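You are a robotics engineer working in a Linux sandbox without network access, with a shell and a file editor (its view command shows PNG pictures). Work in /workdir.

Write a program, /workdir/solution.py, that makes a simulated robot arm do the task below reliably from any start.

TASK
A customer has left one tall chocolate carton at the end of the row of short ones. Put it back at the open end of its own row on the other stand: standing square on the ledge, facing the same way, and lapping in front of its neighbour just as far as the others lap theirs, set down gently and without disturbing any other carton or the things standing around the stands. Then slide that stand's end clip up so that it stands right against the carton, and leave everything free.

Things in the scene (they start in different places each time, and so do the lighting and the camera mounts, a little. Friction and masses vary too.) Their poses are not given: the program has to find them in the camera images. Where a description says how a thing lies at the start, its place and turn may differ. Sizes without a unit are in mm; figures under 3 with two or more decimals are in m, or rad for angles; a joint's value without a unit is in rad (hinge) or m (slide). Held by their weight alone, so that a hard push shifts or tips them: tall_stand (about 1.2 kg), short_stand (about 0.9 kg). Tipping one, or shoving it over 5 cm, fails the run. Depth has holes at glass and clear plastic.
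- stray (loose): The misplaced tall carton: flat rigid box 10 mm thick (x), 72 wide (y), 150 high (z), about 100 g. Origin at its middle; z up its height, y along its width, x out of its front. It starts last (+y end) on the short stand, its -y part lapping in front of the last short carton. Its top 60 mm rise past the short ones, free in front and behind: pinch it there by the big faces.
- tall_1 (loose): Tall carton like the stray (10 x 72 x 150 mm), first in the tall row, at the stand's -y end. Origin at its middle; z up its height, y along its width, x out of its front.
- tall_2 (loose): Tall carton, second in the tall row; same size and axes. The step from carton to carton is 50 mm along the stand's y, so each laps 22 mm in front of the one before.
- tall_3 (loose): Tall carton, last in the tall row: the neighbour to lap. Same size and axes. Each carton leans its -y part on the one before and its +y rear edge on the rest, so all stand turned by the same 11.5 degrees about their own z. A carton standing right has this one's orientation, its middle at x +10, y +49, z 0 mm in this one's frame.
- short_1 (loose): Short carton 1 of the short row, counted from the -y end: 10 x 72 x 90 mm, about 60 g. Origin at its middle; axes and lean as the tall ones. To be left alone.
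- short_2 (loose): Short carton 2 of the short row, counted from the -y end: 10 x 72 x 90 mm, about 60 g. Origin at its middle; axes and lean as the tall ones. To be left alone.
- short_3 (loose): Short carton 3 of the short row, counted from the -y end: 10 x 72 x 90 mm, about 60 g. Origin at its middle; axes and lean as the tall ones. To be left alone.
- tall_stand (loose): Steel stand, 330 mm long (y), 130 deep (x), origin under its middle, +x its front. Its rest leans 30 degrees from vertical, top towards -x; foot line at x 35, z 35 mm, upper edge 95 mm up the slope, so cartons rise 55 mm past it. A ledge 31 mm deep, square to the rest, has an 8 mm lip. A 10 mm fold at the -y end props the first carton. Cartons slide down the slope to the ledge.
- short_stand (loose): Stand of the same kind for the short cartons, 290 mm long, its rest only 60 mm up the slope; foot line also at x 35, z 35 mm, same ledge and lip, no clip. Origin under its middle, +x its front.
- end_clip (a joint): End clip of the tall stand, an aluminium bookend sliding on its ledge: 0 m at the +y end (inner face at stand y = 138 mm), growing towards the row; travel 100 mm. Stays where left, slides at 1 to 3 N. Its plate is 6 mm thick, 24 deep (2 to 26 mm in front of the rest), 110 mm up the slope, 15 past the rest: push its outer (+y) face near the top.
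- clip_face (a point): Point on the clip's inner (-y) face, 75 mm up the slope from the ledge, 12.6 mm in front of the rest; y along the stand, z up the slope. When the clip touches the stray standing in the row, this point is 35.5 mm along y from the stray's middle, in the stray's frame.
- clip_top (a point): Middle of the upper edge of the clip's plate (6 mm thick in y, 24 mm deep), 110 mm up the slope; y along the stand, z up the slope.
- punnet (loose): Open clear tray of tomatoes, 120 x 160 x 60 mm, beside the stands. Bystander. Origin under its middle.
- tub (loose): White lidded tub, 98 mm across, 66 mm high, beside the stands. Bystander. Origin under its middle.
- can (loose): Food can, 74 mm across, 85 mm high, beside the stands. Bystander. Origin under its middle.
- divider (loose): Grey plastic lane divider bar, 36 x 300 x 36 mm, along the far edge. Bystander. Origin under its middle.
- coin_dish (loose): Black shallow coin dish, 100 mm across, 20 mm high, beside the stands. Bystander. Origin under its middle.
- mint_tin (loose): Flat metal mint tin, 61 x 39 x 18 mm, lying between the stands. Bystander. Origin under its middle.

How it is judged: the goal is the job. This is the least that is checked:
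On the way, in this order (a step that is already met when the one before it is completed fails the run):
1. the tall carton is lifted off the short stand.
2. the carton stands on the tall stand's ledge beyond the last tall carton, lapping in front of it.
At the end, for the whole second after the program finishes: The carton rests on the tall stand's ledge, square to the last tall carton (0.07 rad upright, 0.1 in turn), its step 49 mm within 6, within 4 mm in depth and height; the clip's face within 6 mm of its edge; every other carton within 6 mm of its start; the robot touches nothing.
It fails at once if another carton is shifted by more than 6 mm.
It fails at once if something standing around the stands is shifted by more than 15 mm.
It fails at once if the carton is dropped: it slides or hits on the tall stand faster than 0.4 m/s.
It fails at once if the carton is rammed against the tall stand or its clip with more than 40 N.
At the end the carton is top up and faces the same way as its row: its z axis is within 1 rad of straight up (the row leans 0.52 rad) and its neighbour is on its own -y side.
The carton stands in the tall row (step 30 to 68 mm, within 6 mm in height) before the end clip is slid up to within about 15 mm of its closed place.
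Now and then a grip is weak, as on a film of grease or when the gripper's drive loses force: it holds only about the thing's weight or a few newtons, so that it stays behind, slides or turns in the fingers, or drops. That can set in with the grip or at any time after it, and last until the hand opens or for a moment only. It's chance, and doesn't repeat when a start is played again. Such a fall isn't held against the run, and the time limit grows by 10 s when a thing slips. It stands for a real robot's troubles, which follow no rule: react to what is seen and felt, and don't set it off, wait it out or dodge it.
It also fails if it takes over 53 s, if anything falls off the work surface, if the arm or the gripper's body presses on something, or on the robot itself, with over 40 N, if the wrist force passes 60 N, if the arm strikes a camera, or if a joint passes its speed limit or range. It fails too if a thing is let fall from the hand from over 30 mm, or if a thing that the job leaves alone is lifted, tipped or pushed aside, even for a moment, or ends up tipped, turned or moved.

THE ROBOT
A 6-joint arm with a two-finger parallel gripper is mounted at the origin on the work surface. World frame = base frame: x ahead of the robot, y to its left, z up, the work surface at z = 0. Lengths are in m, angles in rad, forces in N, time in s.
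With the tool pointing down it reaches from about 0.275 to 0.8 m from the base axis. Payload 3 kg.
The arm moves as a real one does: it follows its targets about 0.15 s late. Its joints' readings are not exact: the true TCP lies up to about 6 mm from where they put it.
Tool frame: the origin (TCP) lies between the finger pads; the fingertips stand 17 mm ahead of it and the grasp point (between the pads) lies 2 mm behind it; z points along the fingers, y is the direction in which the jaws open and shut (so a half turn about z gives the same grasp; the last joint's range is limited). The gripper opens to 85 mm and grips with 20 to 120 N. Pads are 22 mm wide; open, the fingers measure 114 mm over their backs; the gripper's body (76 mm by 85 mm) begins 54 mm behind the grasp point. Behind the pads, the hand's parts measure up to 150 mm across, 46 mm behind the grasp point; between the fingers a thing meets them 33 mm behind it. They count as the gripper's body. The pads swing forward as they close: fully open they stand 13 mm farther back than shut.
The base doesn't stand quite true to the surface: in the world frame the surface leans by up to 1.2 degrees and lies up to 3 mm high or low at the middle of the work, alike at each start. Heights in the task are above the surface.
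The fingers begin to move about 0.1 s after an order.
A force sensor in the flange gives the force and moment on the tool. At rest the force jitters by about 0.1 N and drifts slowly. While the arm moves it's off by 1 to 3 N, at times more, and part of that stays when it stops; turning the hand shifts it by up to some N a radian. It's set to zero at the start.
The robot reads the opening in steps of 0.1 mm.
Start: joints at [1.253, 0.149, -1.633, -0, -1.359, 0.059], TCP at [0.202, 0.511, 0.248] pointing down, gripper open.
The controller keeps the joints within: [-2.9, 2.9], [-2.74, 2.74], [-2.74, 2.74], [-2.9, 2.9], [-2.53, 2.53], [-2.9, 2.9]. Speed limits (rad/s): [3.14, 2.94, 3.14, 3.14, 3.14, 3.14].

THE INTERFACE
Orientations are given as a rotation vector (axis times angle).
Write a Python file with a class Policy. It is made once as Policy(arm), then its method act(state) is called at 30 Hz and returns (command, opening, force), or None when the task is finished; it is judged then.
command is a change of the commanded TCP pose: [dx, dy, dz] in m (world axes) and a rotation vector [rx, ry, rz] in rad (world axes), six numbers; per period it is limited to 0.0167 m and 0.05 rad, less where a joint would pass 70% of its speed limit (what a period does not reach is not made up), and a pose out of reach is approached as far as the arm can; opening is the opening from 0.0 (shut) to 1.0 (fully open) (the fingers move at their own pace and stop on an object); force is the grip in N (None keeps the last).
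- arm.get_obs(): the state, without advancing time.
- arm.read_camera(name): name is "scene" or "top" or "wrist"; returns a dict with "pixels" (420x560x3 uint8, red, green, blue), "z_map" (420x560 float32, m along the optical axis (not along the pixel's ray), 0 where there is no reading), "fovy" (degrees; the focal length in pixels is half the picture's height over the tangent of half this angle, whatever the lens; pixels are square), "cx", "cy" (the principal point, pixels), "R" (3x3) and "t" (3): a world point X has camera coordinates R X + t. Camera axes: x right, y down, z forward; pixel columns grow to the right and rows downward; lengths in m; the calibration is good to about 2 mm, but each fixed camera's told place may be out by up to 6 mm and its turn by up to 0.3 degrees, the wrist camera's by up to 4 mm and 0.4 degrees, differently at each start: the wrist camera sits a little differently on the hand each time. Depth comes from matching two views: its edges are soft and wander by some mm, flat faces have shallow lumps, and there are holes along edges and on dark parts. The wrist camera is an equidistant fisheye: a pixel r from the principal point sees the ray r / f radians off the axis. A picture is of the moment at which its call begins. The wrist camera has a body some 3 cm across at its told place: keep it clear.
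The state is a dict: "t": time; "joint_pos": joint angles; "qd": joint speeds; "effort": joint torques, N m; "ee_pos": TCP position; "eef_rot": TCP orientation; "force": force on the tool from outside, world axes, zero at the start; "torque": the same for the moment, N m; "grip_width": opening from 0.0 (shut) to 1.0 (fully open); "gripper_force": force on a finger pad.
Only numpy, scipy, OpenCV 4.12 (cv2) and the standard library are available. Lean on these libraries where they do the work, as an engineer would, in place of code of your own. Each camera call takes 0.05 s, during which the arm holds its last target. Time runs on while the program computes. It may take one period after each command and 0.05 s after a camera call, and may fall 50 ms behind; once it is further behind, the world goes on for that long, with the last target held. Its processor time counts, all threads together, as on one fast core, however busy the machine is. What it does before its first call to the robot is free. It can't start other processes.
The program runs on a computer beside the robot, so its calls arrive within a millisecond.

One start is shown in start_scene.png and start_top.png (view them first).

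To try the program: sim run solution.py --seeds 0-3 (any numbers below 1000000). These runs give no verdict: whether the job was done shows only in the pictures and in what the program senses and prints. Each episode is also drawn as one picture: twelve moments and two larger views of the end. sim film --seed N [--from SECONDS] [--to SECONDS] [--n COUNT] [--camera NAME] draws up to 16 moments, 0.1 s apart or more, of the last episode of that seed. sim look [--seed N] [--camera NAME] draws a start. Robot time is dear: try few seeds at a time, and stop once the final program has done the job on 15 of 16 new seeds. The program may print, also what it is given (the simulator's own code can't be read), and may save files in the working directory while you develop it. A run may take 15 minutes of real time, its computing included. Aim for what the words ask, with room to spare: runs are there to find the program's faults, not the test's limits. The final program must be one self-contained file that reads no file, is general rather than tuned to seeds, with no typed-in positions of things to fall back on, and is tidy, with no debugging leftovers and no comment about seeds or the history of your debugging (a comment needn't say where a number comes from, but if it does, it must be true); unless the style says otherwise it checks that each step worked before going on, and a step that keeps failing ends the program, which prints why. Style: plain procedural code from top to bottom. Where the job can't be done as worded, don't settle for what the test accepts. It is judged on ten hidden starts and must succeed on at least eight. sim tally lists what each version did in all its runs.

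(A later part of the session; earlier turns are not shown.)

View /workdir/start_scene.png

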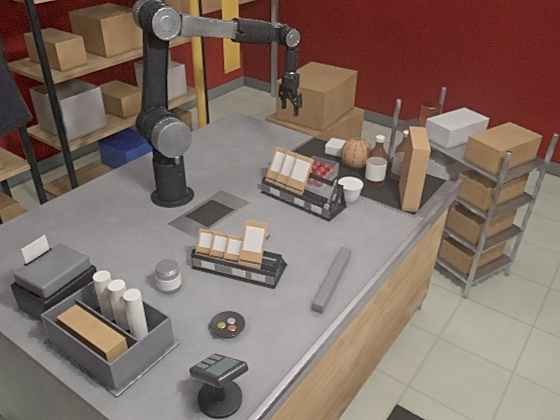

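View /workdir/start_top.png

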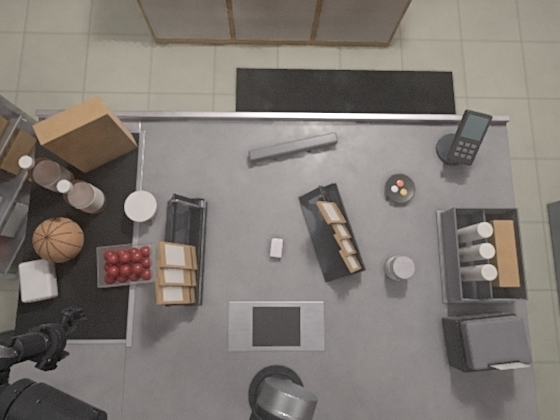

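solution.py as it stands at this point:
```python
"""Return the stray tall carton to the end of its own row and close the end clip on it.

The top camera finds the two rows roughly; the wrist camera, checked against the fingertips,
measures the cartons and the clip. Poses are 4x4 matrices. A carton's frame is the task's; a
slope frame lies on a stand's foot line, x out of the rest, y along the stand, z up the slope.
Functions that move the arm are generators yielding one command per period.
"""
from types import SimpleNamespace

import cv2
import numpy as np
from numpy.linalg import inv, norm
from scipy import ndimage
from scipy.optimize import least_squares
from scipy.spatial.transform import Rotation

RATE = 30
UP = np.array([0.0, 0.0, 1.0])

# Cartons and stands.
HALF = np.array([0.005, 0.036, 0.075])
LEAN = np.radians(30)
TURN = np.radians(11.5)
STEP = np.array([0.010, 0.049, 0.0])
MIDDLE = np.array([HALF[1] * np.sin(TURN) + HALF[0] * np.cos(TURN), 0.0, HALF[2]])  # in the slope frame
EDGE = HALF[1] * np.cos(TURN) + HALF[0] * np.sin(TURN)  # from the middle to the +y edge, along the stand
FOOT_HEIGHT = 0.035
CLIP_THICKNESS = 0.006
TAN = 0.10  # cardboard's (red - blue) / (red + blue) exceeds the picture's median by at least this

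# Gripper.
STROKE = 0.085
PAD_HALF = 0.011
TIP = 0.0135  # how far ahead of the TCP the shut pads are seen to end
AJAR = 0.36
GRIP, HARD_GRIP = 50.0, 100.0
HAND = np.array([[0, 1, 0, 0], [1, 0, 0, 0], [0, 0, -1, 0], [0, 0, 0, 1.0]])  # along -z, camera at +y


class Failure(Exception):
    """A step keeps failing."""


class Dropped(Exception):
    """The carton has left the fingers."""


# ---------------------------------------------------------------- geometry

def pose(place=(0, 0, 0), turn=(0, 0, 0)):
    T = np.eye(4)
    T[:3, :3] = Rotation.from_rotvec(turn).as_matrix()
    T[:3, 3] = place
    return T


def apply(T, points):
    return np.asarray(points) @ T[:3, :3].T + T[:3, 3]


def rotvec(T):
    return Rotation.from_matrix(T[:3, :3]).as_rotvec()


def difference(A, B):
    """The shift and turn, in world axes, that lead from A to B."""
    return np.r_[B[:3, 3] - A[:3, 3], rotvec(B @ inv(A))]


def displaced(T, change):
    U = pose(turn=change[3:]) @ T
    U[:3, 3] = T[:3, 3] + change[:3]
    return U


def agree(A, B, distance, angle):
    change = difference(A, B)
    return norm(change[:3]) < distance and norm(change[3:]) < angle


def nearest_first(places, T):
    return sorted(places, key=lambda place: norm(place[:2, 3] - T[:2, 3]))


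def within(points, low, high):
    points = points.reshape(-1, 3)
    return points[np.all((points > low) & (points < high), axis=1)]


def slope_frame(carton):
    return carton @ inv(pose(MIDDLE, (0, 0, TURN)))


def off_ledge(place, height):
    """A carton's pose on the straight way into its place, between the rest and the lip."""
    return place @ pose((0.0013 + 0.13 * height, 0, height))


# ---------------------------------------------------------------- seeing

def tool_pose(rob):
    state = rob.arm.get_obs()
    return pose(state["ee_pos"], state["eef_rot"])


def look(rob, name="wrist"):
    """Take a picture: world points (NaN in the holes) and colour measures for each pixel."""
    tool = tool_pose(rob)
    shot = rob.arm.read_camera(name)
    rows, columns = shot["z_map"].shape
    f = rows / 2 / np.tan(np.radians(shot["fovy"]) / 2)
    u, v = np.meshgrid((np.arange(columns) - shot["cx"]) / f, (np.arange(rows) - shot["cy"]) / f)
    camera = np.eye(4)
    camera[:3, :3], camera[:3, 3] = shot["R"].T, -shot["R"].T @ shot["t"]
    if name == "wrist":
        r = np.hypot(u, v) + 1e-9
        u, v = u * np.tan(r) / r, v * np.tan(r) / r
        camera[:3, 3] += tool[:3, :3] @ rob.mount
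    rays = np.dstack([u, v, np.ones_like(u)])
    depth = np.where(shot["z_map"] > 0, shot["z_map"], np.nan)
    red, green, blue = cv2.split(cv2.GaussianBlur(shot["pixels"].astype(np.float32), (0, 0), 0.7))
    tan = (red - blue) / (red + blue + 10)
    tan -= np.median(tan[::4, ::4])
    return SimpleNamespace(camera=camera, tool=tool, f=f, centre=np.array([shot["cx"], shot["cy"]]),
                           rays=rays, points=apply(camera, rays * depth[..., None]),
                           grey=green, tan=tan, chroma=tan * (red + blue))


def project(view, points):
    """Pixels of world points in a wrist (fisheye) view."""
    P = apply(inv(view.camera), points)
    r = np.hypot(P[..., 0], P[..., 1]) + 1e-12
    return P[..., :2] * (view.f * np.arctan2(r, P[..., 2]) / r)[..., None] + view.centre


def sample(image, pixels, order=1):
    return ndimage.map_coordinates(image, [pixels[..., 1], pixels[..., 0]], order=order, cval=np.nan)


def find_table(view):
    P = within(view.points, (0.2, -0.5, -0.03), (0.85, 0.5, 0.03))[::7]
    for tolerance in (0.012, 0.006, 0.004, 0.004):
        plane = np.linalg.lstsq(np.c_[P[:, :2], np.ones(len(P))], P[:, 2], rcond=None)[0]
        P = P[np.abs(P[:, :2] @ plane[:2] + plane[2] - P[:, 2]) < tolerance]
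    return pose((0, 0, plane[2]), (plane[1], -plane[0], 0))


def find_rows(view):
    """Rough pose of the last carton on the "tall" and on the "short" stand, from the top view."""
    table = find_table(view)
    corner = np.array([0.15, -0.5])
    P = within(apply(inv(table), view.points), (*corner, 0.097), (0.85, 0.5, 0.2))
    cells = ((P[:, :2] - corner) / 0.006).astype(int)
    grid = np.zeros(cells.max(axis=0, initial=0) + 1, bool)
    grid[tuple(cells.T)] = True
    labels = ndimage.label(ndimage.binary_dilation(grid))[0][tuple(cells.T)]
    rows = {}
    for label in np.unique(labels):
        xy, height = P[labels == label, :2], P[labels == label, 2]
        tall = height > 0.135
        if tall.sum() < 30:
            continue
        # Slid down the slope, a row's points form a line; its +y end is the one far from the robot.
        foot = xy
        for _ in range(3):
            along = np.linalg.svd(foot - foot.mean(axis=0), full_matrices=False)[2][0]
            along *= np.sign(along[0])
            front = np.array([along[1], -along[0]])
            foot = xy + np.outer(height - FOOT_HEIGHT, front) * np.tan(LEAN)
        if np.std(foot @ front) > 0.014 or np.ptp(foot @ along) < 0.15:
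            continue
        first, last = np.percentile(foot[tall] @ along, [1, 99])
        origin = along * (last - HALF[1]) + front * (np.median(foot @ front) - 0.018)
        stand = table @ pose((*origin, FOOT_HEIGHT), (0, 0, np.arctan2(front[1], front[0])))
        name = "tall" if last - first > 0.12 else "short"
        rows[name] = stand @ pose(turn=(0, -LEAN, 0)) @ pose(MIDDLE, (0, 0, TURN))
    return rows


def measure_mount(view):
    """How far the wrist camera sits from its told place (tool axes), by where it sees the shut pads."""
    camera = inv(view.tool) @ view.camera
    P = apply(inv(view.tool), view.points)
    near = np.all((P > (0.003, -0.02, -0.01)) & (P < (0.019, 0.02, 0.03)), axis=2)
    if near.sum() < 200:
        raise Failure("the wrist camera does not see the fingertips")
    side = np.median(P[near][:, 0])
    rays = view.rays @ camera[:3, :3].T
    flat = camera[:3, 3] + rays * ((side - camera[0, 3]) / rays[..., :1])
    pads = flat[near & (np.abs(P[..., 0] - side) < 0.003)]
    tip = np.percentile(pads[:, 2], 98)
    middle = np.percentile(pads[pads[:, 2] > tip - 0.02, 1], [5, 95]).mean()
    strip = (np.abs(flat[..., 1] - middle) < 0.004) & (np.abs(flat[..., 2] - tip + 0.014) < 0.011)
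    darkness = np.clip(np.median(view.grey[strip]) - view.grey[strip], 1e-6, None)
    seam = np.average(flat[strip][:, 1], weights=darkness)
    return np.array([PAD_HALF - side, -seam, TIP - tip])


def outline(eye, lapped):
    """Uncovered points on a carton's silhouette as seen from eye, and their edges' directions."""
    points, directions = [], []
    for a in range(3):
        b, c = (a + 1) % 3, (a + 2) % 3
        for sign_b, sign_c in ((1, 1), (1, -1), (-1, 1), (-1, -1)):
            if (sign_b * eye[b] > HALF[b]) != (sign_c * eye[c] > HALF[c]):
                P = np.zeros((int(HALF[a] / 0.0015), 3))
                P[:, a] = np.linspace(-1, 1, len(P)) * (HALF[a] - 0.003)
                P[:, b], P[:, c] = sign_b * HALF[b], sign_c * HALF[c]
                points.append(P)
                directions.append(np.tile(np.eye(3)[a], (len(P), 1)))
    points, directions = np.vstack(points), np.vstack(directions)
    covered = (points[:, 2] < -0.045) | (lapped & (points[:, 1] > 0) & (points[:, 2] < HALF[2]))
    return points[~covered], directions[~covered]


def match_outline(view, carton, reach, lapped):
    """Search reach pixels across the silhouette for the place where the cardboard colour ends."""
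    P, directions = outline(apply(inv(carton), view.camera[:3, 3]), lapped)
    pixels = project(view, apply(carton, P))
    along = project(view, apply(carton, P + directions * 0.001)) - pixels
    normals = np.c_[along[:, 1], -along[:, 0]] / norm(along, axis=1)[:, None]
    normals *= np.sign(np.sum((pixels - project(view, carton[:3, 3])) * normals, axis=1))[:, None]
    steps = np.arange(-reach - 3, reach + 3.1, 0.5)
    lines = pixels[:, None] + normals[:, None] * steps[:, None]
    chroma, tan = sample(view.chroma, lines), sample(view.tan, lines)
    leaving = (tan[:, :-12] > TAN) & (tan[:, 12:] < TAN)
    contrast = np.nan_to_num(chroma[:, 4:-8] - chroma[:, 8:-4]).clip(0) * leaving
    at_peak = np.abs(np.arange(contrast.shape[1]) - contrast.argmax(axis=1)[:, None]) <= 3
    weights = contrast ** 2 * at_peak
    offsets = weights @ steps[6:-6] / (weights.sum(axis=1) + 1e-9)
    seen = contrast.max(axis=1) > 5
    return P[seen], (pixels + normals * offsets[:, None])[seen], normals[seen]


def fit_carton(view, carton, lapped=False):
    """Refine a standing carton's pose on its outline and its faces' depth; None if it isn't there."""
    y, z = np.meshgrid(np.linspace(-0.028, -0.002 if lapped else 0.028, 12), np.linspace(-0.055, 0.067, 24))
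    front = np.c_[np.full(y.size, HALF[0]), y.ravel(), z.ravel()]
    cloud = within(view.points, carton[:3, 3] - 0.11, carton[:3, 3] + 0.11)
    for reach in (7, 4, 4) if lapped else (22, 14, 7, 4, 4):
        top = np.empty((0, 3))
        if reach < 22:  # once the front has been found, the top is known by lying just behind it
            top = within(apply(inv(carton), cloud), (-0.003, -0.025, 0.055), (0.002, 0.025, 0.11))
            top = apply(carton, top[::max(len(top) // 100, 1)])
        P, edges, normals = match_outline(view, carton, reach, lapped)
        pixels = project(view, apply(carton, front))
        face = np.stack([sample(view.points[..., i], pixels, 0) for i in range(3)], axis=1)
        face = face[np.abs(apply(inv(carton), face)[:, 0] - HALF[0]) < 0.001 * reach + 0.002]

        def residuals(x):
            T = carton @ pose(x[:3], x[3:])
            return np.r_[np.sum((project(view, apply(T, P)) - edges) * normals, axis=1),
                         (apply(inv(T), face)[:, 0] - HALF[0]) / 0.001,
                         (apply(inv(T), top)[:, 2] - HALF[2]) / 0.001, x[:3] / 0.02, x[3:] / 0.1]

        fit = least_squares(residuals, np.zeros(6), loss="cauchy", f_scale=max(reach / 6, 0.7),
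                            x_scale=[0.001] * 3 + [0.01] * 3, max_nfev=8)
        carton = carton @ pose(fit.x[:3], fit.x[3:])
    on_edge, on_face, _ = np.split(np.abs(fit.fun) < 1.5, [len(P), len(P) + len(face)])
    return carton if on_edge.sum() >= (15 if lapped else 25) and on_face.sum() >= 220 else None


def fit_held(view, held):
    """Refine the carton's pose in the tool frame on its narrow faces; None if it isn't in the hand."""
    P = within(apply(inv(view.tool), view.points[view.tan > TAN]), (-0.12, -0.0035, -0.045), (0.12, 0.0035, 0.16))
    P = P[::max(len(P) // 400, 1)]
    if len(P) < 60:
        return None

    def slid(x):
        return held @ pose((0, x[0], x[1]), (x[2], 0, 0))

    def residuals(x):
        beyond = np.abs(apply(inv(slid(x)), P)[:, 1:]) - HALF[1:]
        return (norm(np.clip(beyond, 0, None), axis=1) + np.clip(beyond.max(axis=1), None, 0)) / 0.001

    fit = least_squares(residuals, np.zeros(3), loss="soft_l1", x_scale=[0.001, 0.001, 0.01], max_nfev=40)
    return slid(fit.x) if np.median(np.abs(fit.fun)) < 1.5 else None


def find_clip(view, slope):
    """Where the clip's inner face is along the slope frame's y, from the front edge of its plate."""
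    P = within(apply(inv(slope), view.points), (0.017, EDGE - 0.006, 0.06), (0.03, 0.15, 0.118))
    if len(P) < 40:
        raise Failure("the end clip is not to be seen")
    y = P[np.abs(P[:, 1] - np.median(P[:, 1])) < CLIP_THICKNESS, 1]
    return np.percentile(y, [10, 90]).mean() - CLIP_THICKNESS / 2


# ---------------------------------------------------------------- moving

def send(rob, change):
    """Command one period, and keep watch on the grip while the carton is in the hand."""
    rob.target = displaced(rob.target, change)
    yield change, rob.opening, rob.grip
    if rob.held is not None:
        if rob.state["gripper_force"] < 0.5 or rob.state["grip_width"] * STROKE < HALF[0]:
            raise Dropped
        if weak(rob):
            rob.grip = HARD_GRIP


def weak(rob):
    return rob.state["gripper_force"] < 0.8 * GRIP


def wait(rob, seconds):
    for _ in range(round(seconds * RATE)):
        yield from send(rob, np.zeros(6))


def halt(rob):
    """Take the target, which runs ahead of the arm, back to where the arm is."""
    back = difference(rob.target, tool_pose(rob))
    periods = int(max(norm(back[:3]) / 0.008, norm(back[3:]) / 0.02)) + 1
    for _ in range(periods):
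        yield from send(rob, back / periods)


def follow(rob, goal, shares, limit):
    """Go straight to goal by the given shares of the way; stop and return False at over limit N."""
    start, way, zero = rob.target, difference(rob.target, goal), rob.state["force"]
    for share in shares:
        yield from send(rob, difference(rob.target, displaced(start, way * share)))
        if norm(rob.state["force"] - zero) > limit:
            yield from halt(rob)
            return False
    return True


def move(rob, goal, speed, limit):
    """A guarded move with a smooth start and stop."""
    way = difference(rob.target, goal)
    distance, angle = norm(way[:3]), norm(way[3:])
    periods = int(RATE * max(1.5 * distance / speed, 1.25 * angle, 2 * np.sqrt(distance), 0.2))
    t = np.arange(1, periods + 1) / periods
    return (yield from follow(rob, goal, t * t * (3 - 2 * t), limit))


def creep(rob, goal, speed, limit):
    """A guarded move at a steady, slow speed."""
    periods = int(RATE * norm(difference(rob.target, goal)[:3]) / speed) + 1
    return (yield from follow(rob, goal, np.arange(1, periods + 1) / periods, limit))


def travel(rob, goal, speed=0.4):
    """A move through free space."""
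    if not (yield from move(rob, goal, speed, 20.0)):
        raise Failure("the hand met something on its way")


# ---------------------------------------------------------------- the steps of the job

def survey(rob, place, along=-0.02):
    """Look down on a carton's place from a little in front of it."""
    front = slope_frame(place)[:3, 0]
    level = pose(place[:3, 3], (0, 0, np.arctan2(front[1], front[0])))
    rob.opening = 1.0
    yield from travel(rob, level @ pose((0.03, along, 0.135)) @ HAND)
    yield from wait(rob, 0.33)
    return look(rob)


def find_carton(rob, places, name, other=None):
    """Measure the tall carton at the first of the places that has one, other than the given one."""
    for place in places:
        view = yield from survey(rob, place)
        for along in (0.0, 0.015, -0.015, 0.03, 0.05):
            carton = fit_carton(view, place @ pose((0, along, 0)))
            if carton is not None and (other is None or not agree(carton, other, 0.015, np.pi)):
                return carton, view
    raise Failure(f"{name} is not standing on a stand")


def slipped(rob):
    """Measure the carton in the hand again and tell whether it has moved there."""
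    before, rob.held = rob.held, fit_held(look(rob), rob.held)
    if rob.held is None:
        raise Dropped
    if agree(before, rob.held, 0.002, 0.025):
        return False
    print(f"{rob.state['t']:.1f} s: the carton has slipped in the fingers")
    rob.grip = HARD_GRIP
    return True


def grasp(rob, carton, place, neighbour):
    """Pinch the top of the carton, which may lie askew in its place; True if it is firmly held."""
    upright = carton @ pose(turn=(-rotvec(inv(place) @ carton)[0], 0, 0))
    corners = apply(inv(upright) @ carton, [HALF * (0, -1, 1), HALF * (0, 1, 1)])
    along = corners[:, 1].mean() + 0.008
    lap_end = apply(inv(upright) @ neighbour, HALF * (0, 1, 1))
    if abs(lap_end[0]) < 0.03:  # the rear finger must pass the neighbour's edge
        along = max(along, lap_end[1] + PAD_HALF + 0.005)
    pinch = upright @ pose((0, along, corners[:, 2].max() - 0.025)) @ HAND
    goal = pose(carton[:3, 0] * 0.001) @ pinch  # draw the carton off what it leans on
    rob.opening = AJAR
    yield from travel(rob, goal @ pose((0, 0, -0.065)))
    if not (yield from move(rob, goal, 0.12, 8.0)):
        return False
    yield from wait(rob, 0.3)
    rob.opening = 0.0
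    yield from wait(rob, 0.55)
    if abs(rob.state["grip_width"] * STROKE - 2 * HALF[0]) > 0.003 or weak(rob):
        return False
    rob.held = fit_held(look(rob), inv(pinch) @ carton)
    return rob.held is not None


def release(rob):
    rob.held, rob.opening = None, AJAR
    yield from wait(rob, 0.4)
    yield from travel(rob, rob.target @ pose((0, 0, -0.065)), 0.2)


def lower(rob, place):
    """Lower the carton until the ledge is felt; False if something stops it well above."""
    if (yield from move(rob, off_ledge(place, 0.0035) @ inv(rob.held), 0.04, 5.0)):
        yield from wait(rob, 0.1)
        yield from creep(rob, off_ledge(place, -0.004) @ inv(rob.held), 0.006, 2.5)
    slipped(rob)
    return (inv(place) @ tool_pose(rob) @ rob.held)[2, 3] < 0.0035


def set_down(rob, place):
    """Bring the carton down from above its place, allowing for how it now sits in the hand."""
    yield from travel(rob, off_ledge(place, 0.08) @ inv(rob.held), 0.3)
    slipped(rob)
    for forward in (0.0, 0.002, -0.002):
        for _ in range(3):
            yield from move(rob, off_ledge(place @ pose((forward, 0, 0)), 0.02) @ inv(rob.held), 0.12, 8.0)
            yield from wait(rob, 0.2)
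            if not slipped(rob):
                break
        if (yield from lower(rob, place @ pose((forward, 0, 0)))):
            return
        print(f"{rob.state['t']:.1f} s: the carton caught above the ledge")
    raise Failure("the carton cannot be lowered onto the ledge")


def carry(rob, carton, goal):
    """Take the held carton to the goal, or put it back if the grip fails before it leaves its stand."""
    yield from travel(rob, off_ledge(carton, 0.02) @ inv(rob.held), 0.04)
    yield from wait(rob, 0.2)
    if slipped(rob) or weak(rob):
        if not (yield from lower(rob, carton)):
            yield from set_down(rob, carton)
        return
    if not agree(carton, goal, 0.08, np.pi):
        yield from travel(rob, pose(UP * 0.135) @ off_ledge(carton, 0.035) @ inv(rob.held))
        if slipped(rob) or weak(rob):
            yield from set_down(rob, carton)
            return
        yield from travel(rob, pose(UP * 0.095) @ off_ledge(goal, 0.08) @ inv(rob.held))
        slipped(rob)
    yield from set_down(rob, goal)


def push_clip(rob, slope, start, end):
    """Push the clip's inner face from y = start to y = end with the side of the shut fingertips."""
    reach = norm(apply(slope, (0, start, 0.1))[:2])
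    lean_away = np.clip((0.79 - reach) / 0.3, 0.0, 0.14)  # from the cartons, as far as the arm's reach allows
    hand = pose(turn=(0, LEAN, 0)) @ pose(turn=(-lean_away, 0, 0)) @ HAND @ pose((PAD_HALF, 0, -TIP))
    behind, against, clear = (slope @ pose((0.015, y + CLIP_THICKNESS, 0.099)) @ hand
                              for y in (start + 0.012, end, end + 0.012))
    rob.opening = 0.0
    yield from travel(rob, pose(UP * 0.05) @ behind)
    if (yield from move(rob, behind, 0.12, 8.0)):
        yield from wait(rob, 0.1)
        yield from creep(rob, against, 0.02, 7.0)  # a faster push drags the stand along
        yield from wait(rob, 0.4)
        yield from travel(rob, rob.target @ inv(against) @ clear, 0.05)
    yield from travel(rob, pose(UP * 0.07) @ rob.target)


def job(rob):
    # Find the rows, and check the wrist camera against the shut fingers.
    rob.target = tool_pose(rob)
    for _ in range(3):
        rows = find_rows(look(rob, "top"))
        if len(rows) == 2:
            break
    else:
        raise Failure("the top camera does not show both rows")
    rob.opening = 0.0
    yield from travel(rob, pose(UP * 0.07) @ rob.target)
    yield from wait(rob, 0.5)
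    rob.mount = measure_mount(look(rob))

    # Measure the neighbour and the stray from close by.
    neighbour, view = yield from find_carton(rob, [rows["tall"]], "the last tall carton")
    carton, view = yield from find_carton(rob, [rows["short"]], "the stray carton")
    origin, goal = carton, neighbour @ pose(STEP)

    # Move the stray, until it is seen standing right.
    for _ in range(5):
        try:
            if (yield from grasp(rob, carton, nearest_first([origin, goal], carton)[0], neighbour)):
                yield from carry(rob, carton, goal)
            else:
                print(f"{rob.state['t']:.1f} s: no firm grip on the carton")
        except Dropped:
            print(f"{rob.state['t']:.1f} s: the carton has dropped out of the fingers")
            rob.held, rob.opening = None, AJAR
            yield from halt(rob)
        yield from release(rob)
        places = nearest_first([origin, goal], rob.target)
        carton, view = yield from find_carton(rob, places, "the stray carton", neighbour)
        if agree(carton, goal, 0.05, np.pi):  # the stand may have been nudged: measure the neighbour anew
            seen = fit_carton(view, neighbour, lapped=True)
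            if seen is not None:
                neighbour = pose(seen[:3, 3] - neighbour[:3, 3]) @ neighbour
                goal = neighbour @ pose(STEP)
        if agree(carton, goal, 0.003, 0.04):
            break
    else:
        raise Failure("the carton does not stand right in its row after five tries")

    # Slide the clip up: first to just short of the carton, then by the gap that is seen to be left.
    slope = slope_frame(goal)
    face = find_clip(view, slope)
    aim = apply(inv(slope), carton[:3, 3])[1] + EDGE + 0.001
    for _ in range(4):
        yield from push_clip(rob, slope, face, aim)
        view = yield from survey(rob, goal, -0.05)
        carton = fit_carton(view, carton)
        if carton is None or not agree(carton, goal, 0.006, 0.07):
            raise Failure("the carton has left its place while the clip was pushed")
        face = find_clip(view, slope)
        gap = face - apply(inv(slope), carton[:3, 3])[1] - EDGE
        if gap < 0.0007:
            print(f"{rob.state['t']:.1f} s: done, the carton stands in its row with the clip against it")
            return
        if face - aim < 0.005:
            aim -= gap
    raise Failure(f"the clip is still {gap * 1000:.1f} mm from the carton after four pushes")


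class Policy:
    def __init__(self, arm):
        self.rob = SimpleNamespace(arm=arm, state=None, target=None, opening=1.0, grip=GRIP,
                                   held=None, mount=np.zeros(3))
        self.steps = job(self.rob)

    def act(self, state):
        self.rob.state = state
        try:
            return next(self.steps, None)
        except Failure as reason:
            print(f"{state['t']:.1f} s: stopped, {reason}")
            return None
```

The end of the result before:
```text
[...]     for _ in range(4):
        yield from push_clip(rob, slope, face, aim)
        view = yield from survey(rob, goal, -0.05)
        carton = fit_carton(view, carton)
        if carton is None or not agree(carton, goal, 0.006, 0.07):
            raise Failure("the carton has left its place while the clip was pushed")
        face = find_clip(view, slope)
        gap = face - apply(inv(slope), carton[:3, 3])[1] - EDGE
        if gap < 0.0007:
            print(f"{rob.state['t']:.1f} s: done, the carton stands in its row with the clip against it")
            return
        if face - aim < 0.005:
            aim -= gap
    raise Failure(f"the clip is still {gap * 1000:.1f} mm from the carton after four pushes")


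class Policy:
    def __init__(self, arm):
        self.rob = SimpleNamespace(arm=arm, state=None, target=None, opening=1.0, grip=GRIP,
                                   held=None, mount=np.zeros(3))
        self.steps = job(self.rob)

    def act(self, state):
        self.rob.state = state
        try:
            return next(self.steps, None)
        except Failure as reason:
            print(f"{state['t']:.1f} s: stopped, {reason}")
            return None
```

```bash
cd /workdir; python3 - <<'E'
s=open('solution.py').read()
def rep(a,b):
    global s
    assert s.count(a)==1,a
    s=s.replace(a,b)
rep('''    before, rob.held = rob.held, fit_held(look(rob), rob.held)
    if rob.held is None:
        raise Dropped
''','''    before, seen = rob.held, fit_held(look(rob), rob.held)
    if seen is not None:  # whether it is still there at all is told by the pads
        rob.held = seen
''')
rep('''def release(rob):
''','''def release(rob):
    """Open the fingers a little and, if they are down among the cartons, draw them back."""
''')
rep('''    yield from travel(rob, rob.target @ pose((0, 0, -0.065)), 0.2)''','''    if rob.target[2, 3] < 0.23:
        yield from travel(rob, rob.target @ pose((0, 0, -0.065)), 0.2)''')
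rep('rob.held)[2, 3] < 0.0035','rob.held)[2, 3] < 0.005')
rep('''def weak(rob):
''','''def weak(rob):
    """Whether the pads press with clearly less than the ordinary grip."""
''')
open('solution.py','w').write(s)
E
sim run solution.py --seeds 2000-2007 | sed 's/(forces smoothed.*limit)//' | grep -v printed:
```

```text
seed 2000: ran (29.9 s)
  peaks : {'wrist_N': 7.36, 'joint_speed': 0.38}
    28.6 s: done, the carton stands in its row with the clip against it
seed 2001: ran (28.9 s)
  peaks : {'wrist_N': 7.15, 'joint_speed': 0.39}
    27.6 s: done, the carton stands in its row with the clip against it
seed 2002: ran (24.78 s)
  peaks : {'wrist_N': 6.6, 'joint_speed': 0.37}
    23.4 s: done, the carton stands in its row with the clip against it
seed 2003: ran (24.68 s)
  peaks : {'wrist_N': 7.71, 'joint_speed': 0.42}
    23.3 s: done, the carton stands in its row with the clip against it
seed 2004: ran (33.98 s)
  peaks : {'wrist_N': 5.5, 'joint_speed': 0.38}
    8.3 s: no firm grip on the carton
    32.6 s: done, the carton stands in its row with the clip against it
seed 2005: ran (28.57 s)
  peaks : {'wrist_N': 6.28, 'joint_speed': 0.38}
    27.2 s: done, the carton stands in its row with the clip against it
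seed 2006: ran (28.43 s)
  peaks : {'wrist_N': 4.99, 'joint_speed': 0.42}
    27.1 s: done, the carton stands in its row with the clip against it
seed 2007: ran (31.37 s)
  peaks : {'wrist_N': 7.51, 'joint_speed': 0.4}
    30.0 s: done, the carton stands in its row with the clip against it
seed 2000 drawn, picture: /workdir/pics/film_51_2000.png
seed 2001 drawn, picture: /workdir/pics/film_51_2001.png
seed 2002 drawn, picture: /workdir/pics/film_51_2002.png
seed 2003 drawn, picture: /workdir/pics/film_51_2003.png
seed 2004 drawn, picture: /workdir/pics/film_51_2004.png
seed 2005 drawn, picture: /workdir/pics/film_51_2005.png
seed 2006 drawn, picture: /workdir/pics/film_51_2006.png
seed 2007 drawn, picture: /workdir/pics/film_51_2007.png
8 run
```

```bash
cd /workdir; sim run solution.py --seeds 2008-2015 | sed 's/(forces smoothed.*limit)//' | grep -v -e printed: -e drawn; python3 - <<'E'
import cv2,glob,numpy as np
ims=[]
for s in range(2000,2016):
    im=cv2.imread(glob.glob(f'/workdir/pics/film_*_{s}.png')[0]);a=np.ascontiguousarray(im[675:1075,130:500]);cv2.putText(a,str(s),(5,25),0,.8,(0,255,255),2);ims.append(cv2.resize(a[:330],None,fx=1.35,fy=1.35))
cv2.imwrite('/workdir/m.png',np.vstack([np.hstack(ims[i:i+4]) for i in range(0,16,4)]))
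E
sim film --seed 2000 --from 0 --to 29.8 --n 2 --camera scene
```

View /workdir/m.png

```text
seed 2008: ran (29.8 s)
  peaks : {'wrist_N': 7.86, 'joint_speed': 0.45}
    28.4 s: done, the carton stands in its row with the clip against it
seed 2009: ran (28.7 s)
  peaks : {'wrist_N': 6.34, 'joint_speed': 0.4}
    27.4 s: done, the carton stands in its row with the clip against it
seed 2010: ran (29.0 s)
  peaks : {'wrist_N': 4.68, 'joint_speed': 0.4}
    27.6 s: done, the carton stands in its row with the clip against it
seed 2011: ran (25.15 s)
  peaks : {'wrist_N': 5.01, 'joint_speed': 0.38}
    23.8 s: done, the carton stands in its row with the clip against it
seed 2012: ran (28.33 s)
  peaks : {'wrist_N': 8.2, 'joint_speed': 0.36}
    27.0 s: done, the carton stands in its row with the clip against it
seed 2013: ran (25.58 s)
  peaks : {'wrist_N': 6.37, 'joint_speed': 0.39}
    24.2 s: done, the carton stands in its row with the clip against it
seed 2014: ran (27.43 s)
  peaks : {'wrist_N': 6.94, 'joint_speed': 0.37}
    26.1 s: done, the carton stands in its row with the clip against it
seed 2015: ran (35.6 s)
  peaks : {'wrist_N': 6.76, 'joint_speed': 0.39}
    9.6 s: the carton has slipped in the fingers
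    34.2 s: done, the carton stands in its row with the clip against it
8 run
picture: /workdir/pics/part_4_2000.png
```

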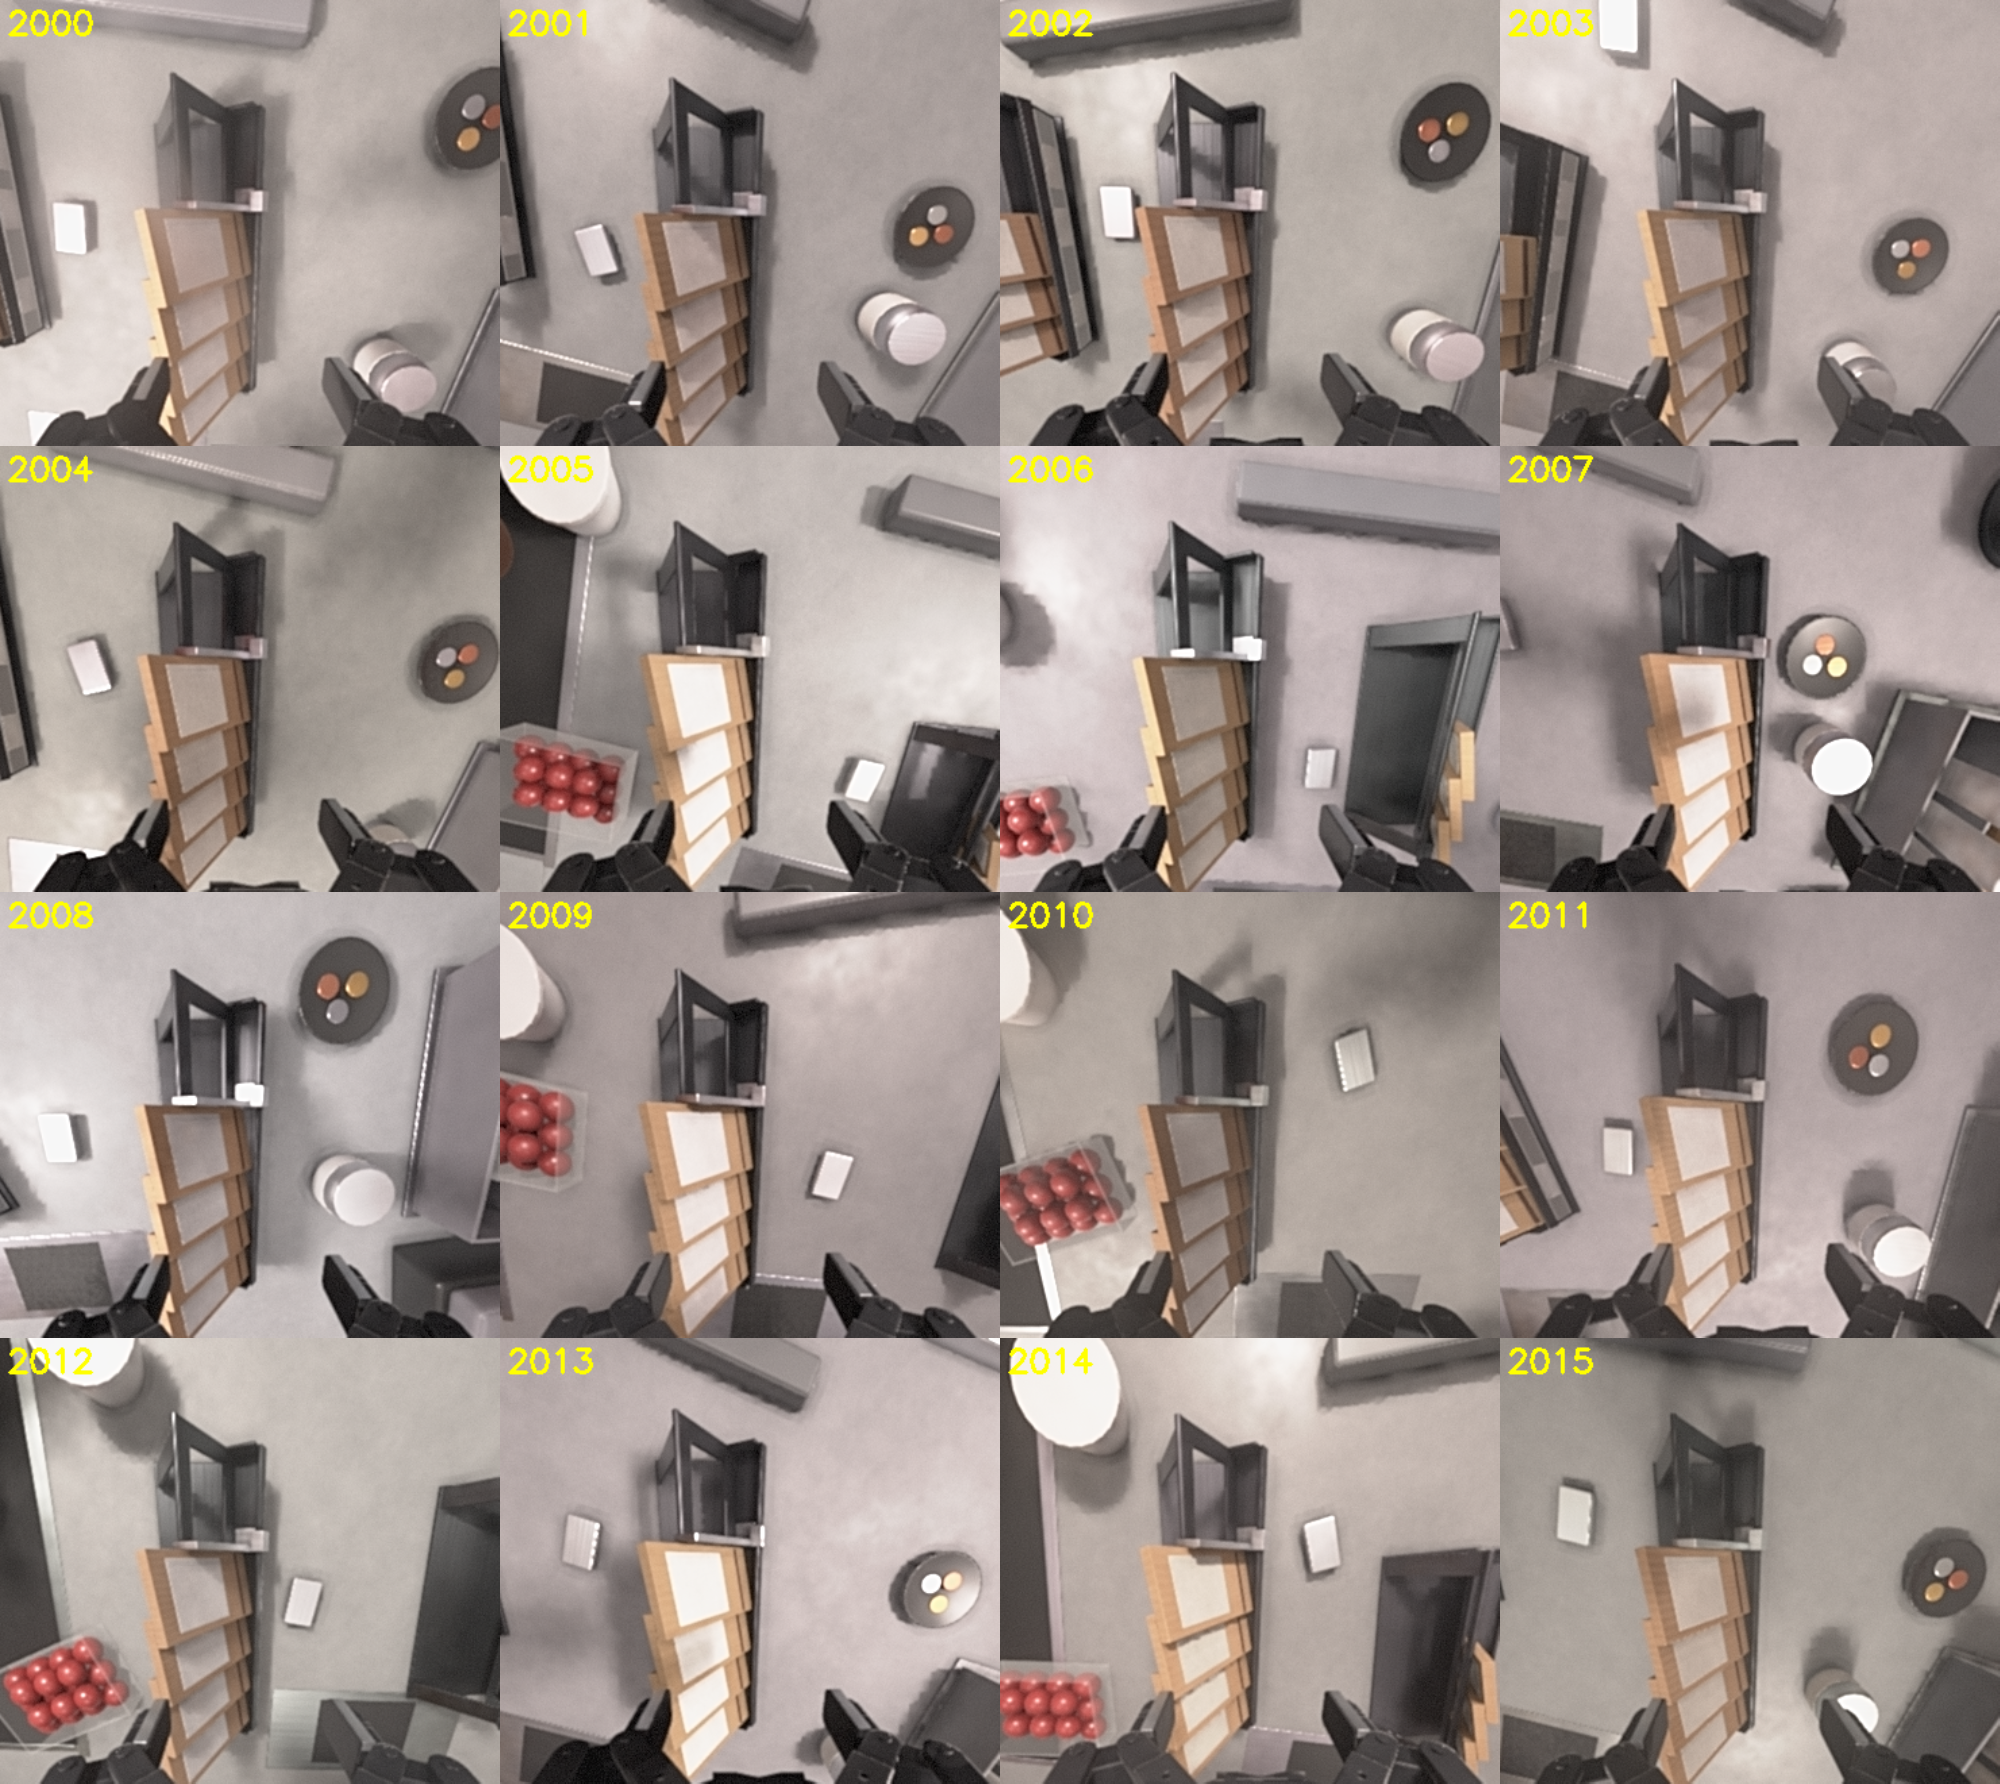

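```bash
cd /workdir; i=2000; for t in 29.8 28.8 24.7 24.6 33.9 28.5 28.3 31.3 29.7 28.6 28.9 25.1 28.2 25.5 27.3 35.5; do f=$(sim film --seed $i --from 0 --to $t --n 2 --camera scene | awk '{print $2}'); cp $f looks/e$i.png; i=$((i+1)); done; python3 - <<'E'
import cv2,numpy as np
from scipy import ndimage
out=[]
for s in range(2000,2016):
    im=cv2.imread(f'/workdir/looks/e{s}.png');w=im.shape[1]//2 if im.shape[0]>400 else 400;h=w*3//4
    A,B=im[:h,:w],im[:h,w:2*w];k=w/560
    hp=lambda x:np.clip(128+3*(cv2.GaussianBlur(x[...,1].astype(np.float32),(0,0),.6)-cv2.GaussianBlur(x[...,1].astype(np.float32),(0,0),3)),0,255).astype(np.uint8)
    tan=lambda x:ndimage.binary_closing((x[...,2]*1.-x[...,0])/(x[...,2]+10.+x[...,0])>.15,iterations=2)&(x[...,1]>x[...,0].astype(int)+8)
    roi=np.zeros((h,w),bool);roi[int(140*k):int(310*k),int(150*k):int(335*k)]=1
    m=ndimage.binary_erosion(ndimage.binary_fill_holes(tan(A))&ndimage.binary_fill_holes(tan(B))&roi,iterations=2);l,n=ndimage.label(m)
    F=np.linalg.norm(cv2.calcOpticalFlowFarneback(hp(A),hp(B),None,.5,1,11,5,5,1.1,0),axis=2)*3.3/k
    print(s,w,[(int((l==i).sum()),round(float(np.median(F[l==i])),1)) for i in range(1,n+1) if (l==i).sum()>150])
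    out.append(cv2.resize(np.dstack([hp(B),hp(B),hp(A)])[int(120*k):int(360*k),int(120*k):int(400*k)],(500,430)))
cv2.imwrite('/workdir/m.png',np.vstack([np.hstack(out[i:i+4]) for i in range(0,16,4)]))
E
sim tally | tail -25; grep -n -i -e seed -e debug -e 'open(' -e environ solution.py; awk 'length>120' solution.py; wc -l solution.py
```

View /workdir/m.png

```text
2000 600 [(520, 0.2)]
2001 600 [(448, 0.3)]
2002 600 [(463, 0.1)]
2003 600 [(465, 0.1)]
2004 600 [(423, 1.1)]
2005 600 [(246, 0.8)]
2006 600 [(367, 0.3), (172, 0.5)]
2007 600 [(533, 0.1)]
2008 600 [(441, 0.3)]
2009 600 [(358, 0.2), (166, 0.2)]
2010 600 []
2011 600 [(457, 0.1)]
2012 600 [(229, 0.2)]
2013 600 [(468, 0.1)]
2014 600 [(381, 0.1), (434, 0.1)]
2015 600 [(563, 0.3)]
versions 1-1: 6 runs
version 2, dump.py: 2 runs, on seeds 0-1; peak wrist force 2 N, highest fall 0 mm, largest shift of a thing to be left alone 0 mm
version 3, dev.py: 2 runs, on seeds 0-1; peak wrist force 16 N, highest fall 0 mm, largest shift of a thing to be left alone 1 mm
version 4, dev.py: 6 runs, on seeds 2-7; peak wrist force 10 N, highest fall 1 mm, largest shift of a thing to be left alone 3 mm
version 5, dev.py: 2 runs, on seeds 2,7; peak wrist force 6 N, highest fall 1 mm, largest shift of a thing to be left alone 3 mm
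version 6, dev.py: 2 runs, on seeds 2,7; peak wrist force 6 N, highest fall 1 mm, largest shift of a thing to be left alone 1 mm
version 7, devd.py: 4 runs, on seeds 2-4,7; peak wrist force 7 N, highest fall 148 mm, largest shift of a thing to be left alone 21 mm
version 8, dev.py: 6 runs, on seeds 7,115-116,118,129,135; peak wrist force 10 N, highest fall 0 mm, largest shift of a thing to be left alone 2 mm
version 9, devd.py: 5 runs, on seeds 2-4,6-7; peak wrist force 10 N, highest fall 0 mm, largest shift of a thing to be left alone 3 mm
version 10, devd.py: 3 runs, on seeds 3-4,7; peak wrist force 8 N, highest fall 27 mm, largest shift of a thing to be left alone 6 mm
version 11, devd.py: 3 runs, on seeds 2-3,6; peak wrist force 28 N, highest fall 38 mm, largest shift of a thing to be left alone 12 mm
version 12, devd.py: 2 runs, on seeds 4,6; peak wrist force 10 N, highest fall 26 mm, largest shift of a thing to be left alone 1 mm
version 13, solution.py as it stands: 16 runs, on seeds 2000-2015; peak wrist force 8 N, highest fall 1 mm, largest shift of a thing to be left alone 3 mm
554 solution.py
```

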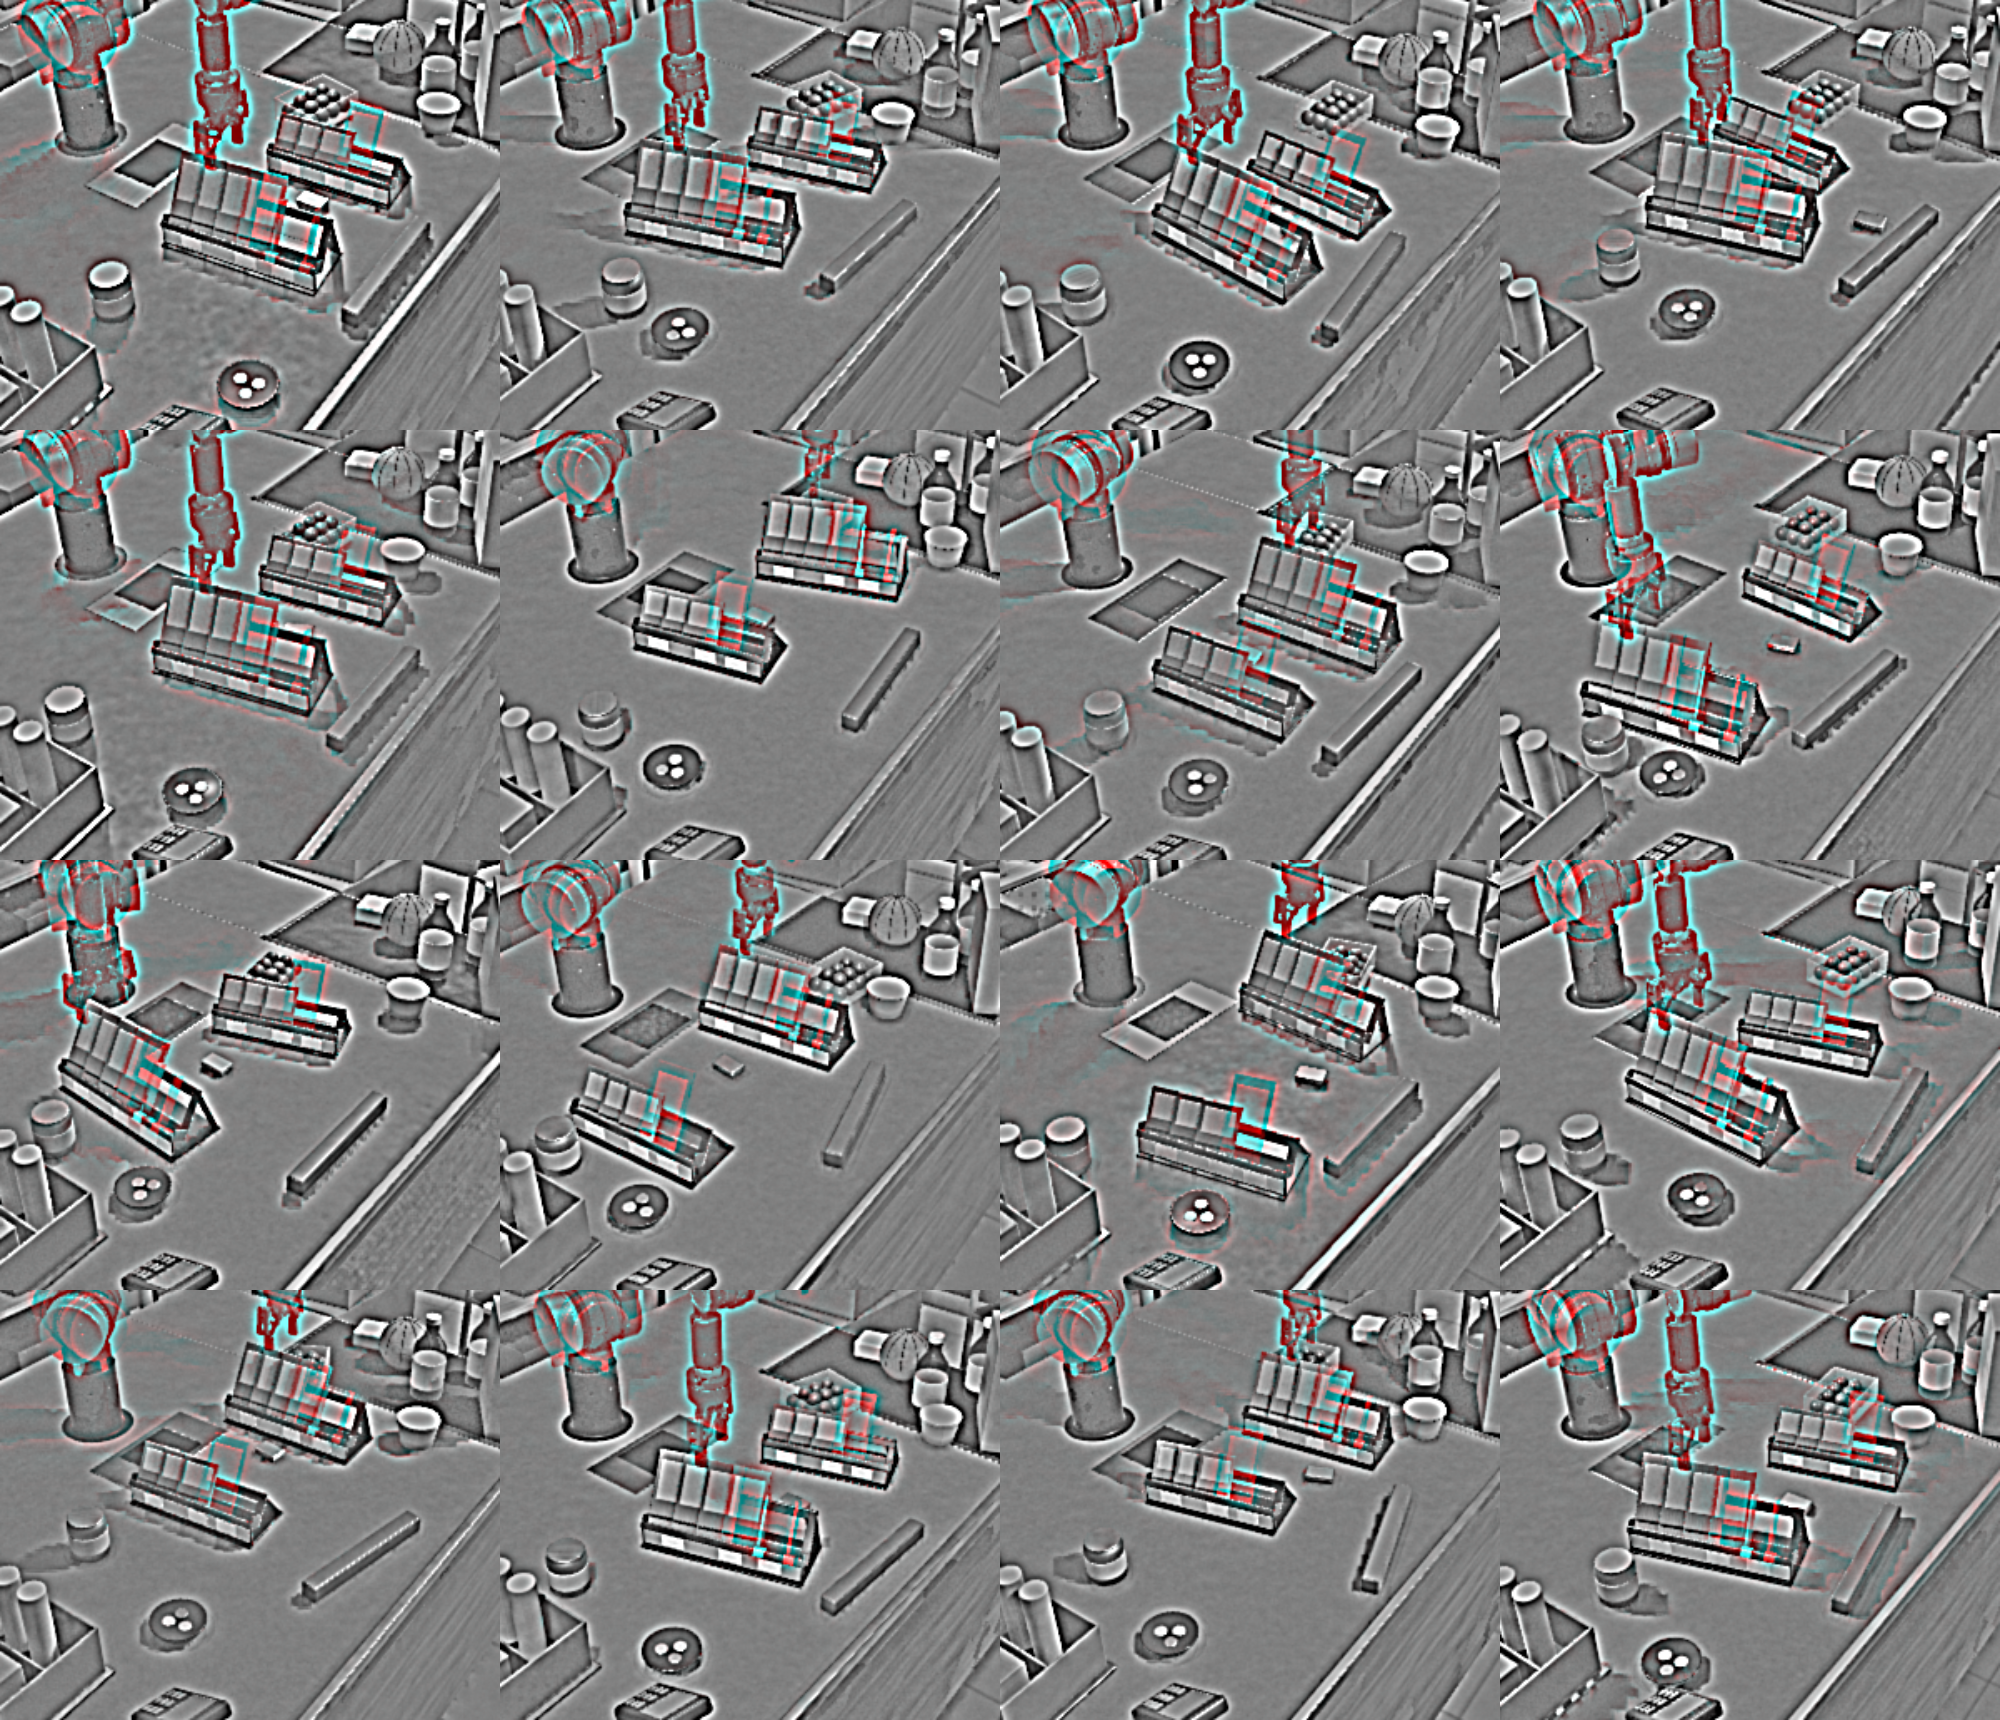

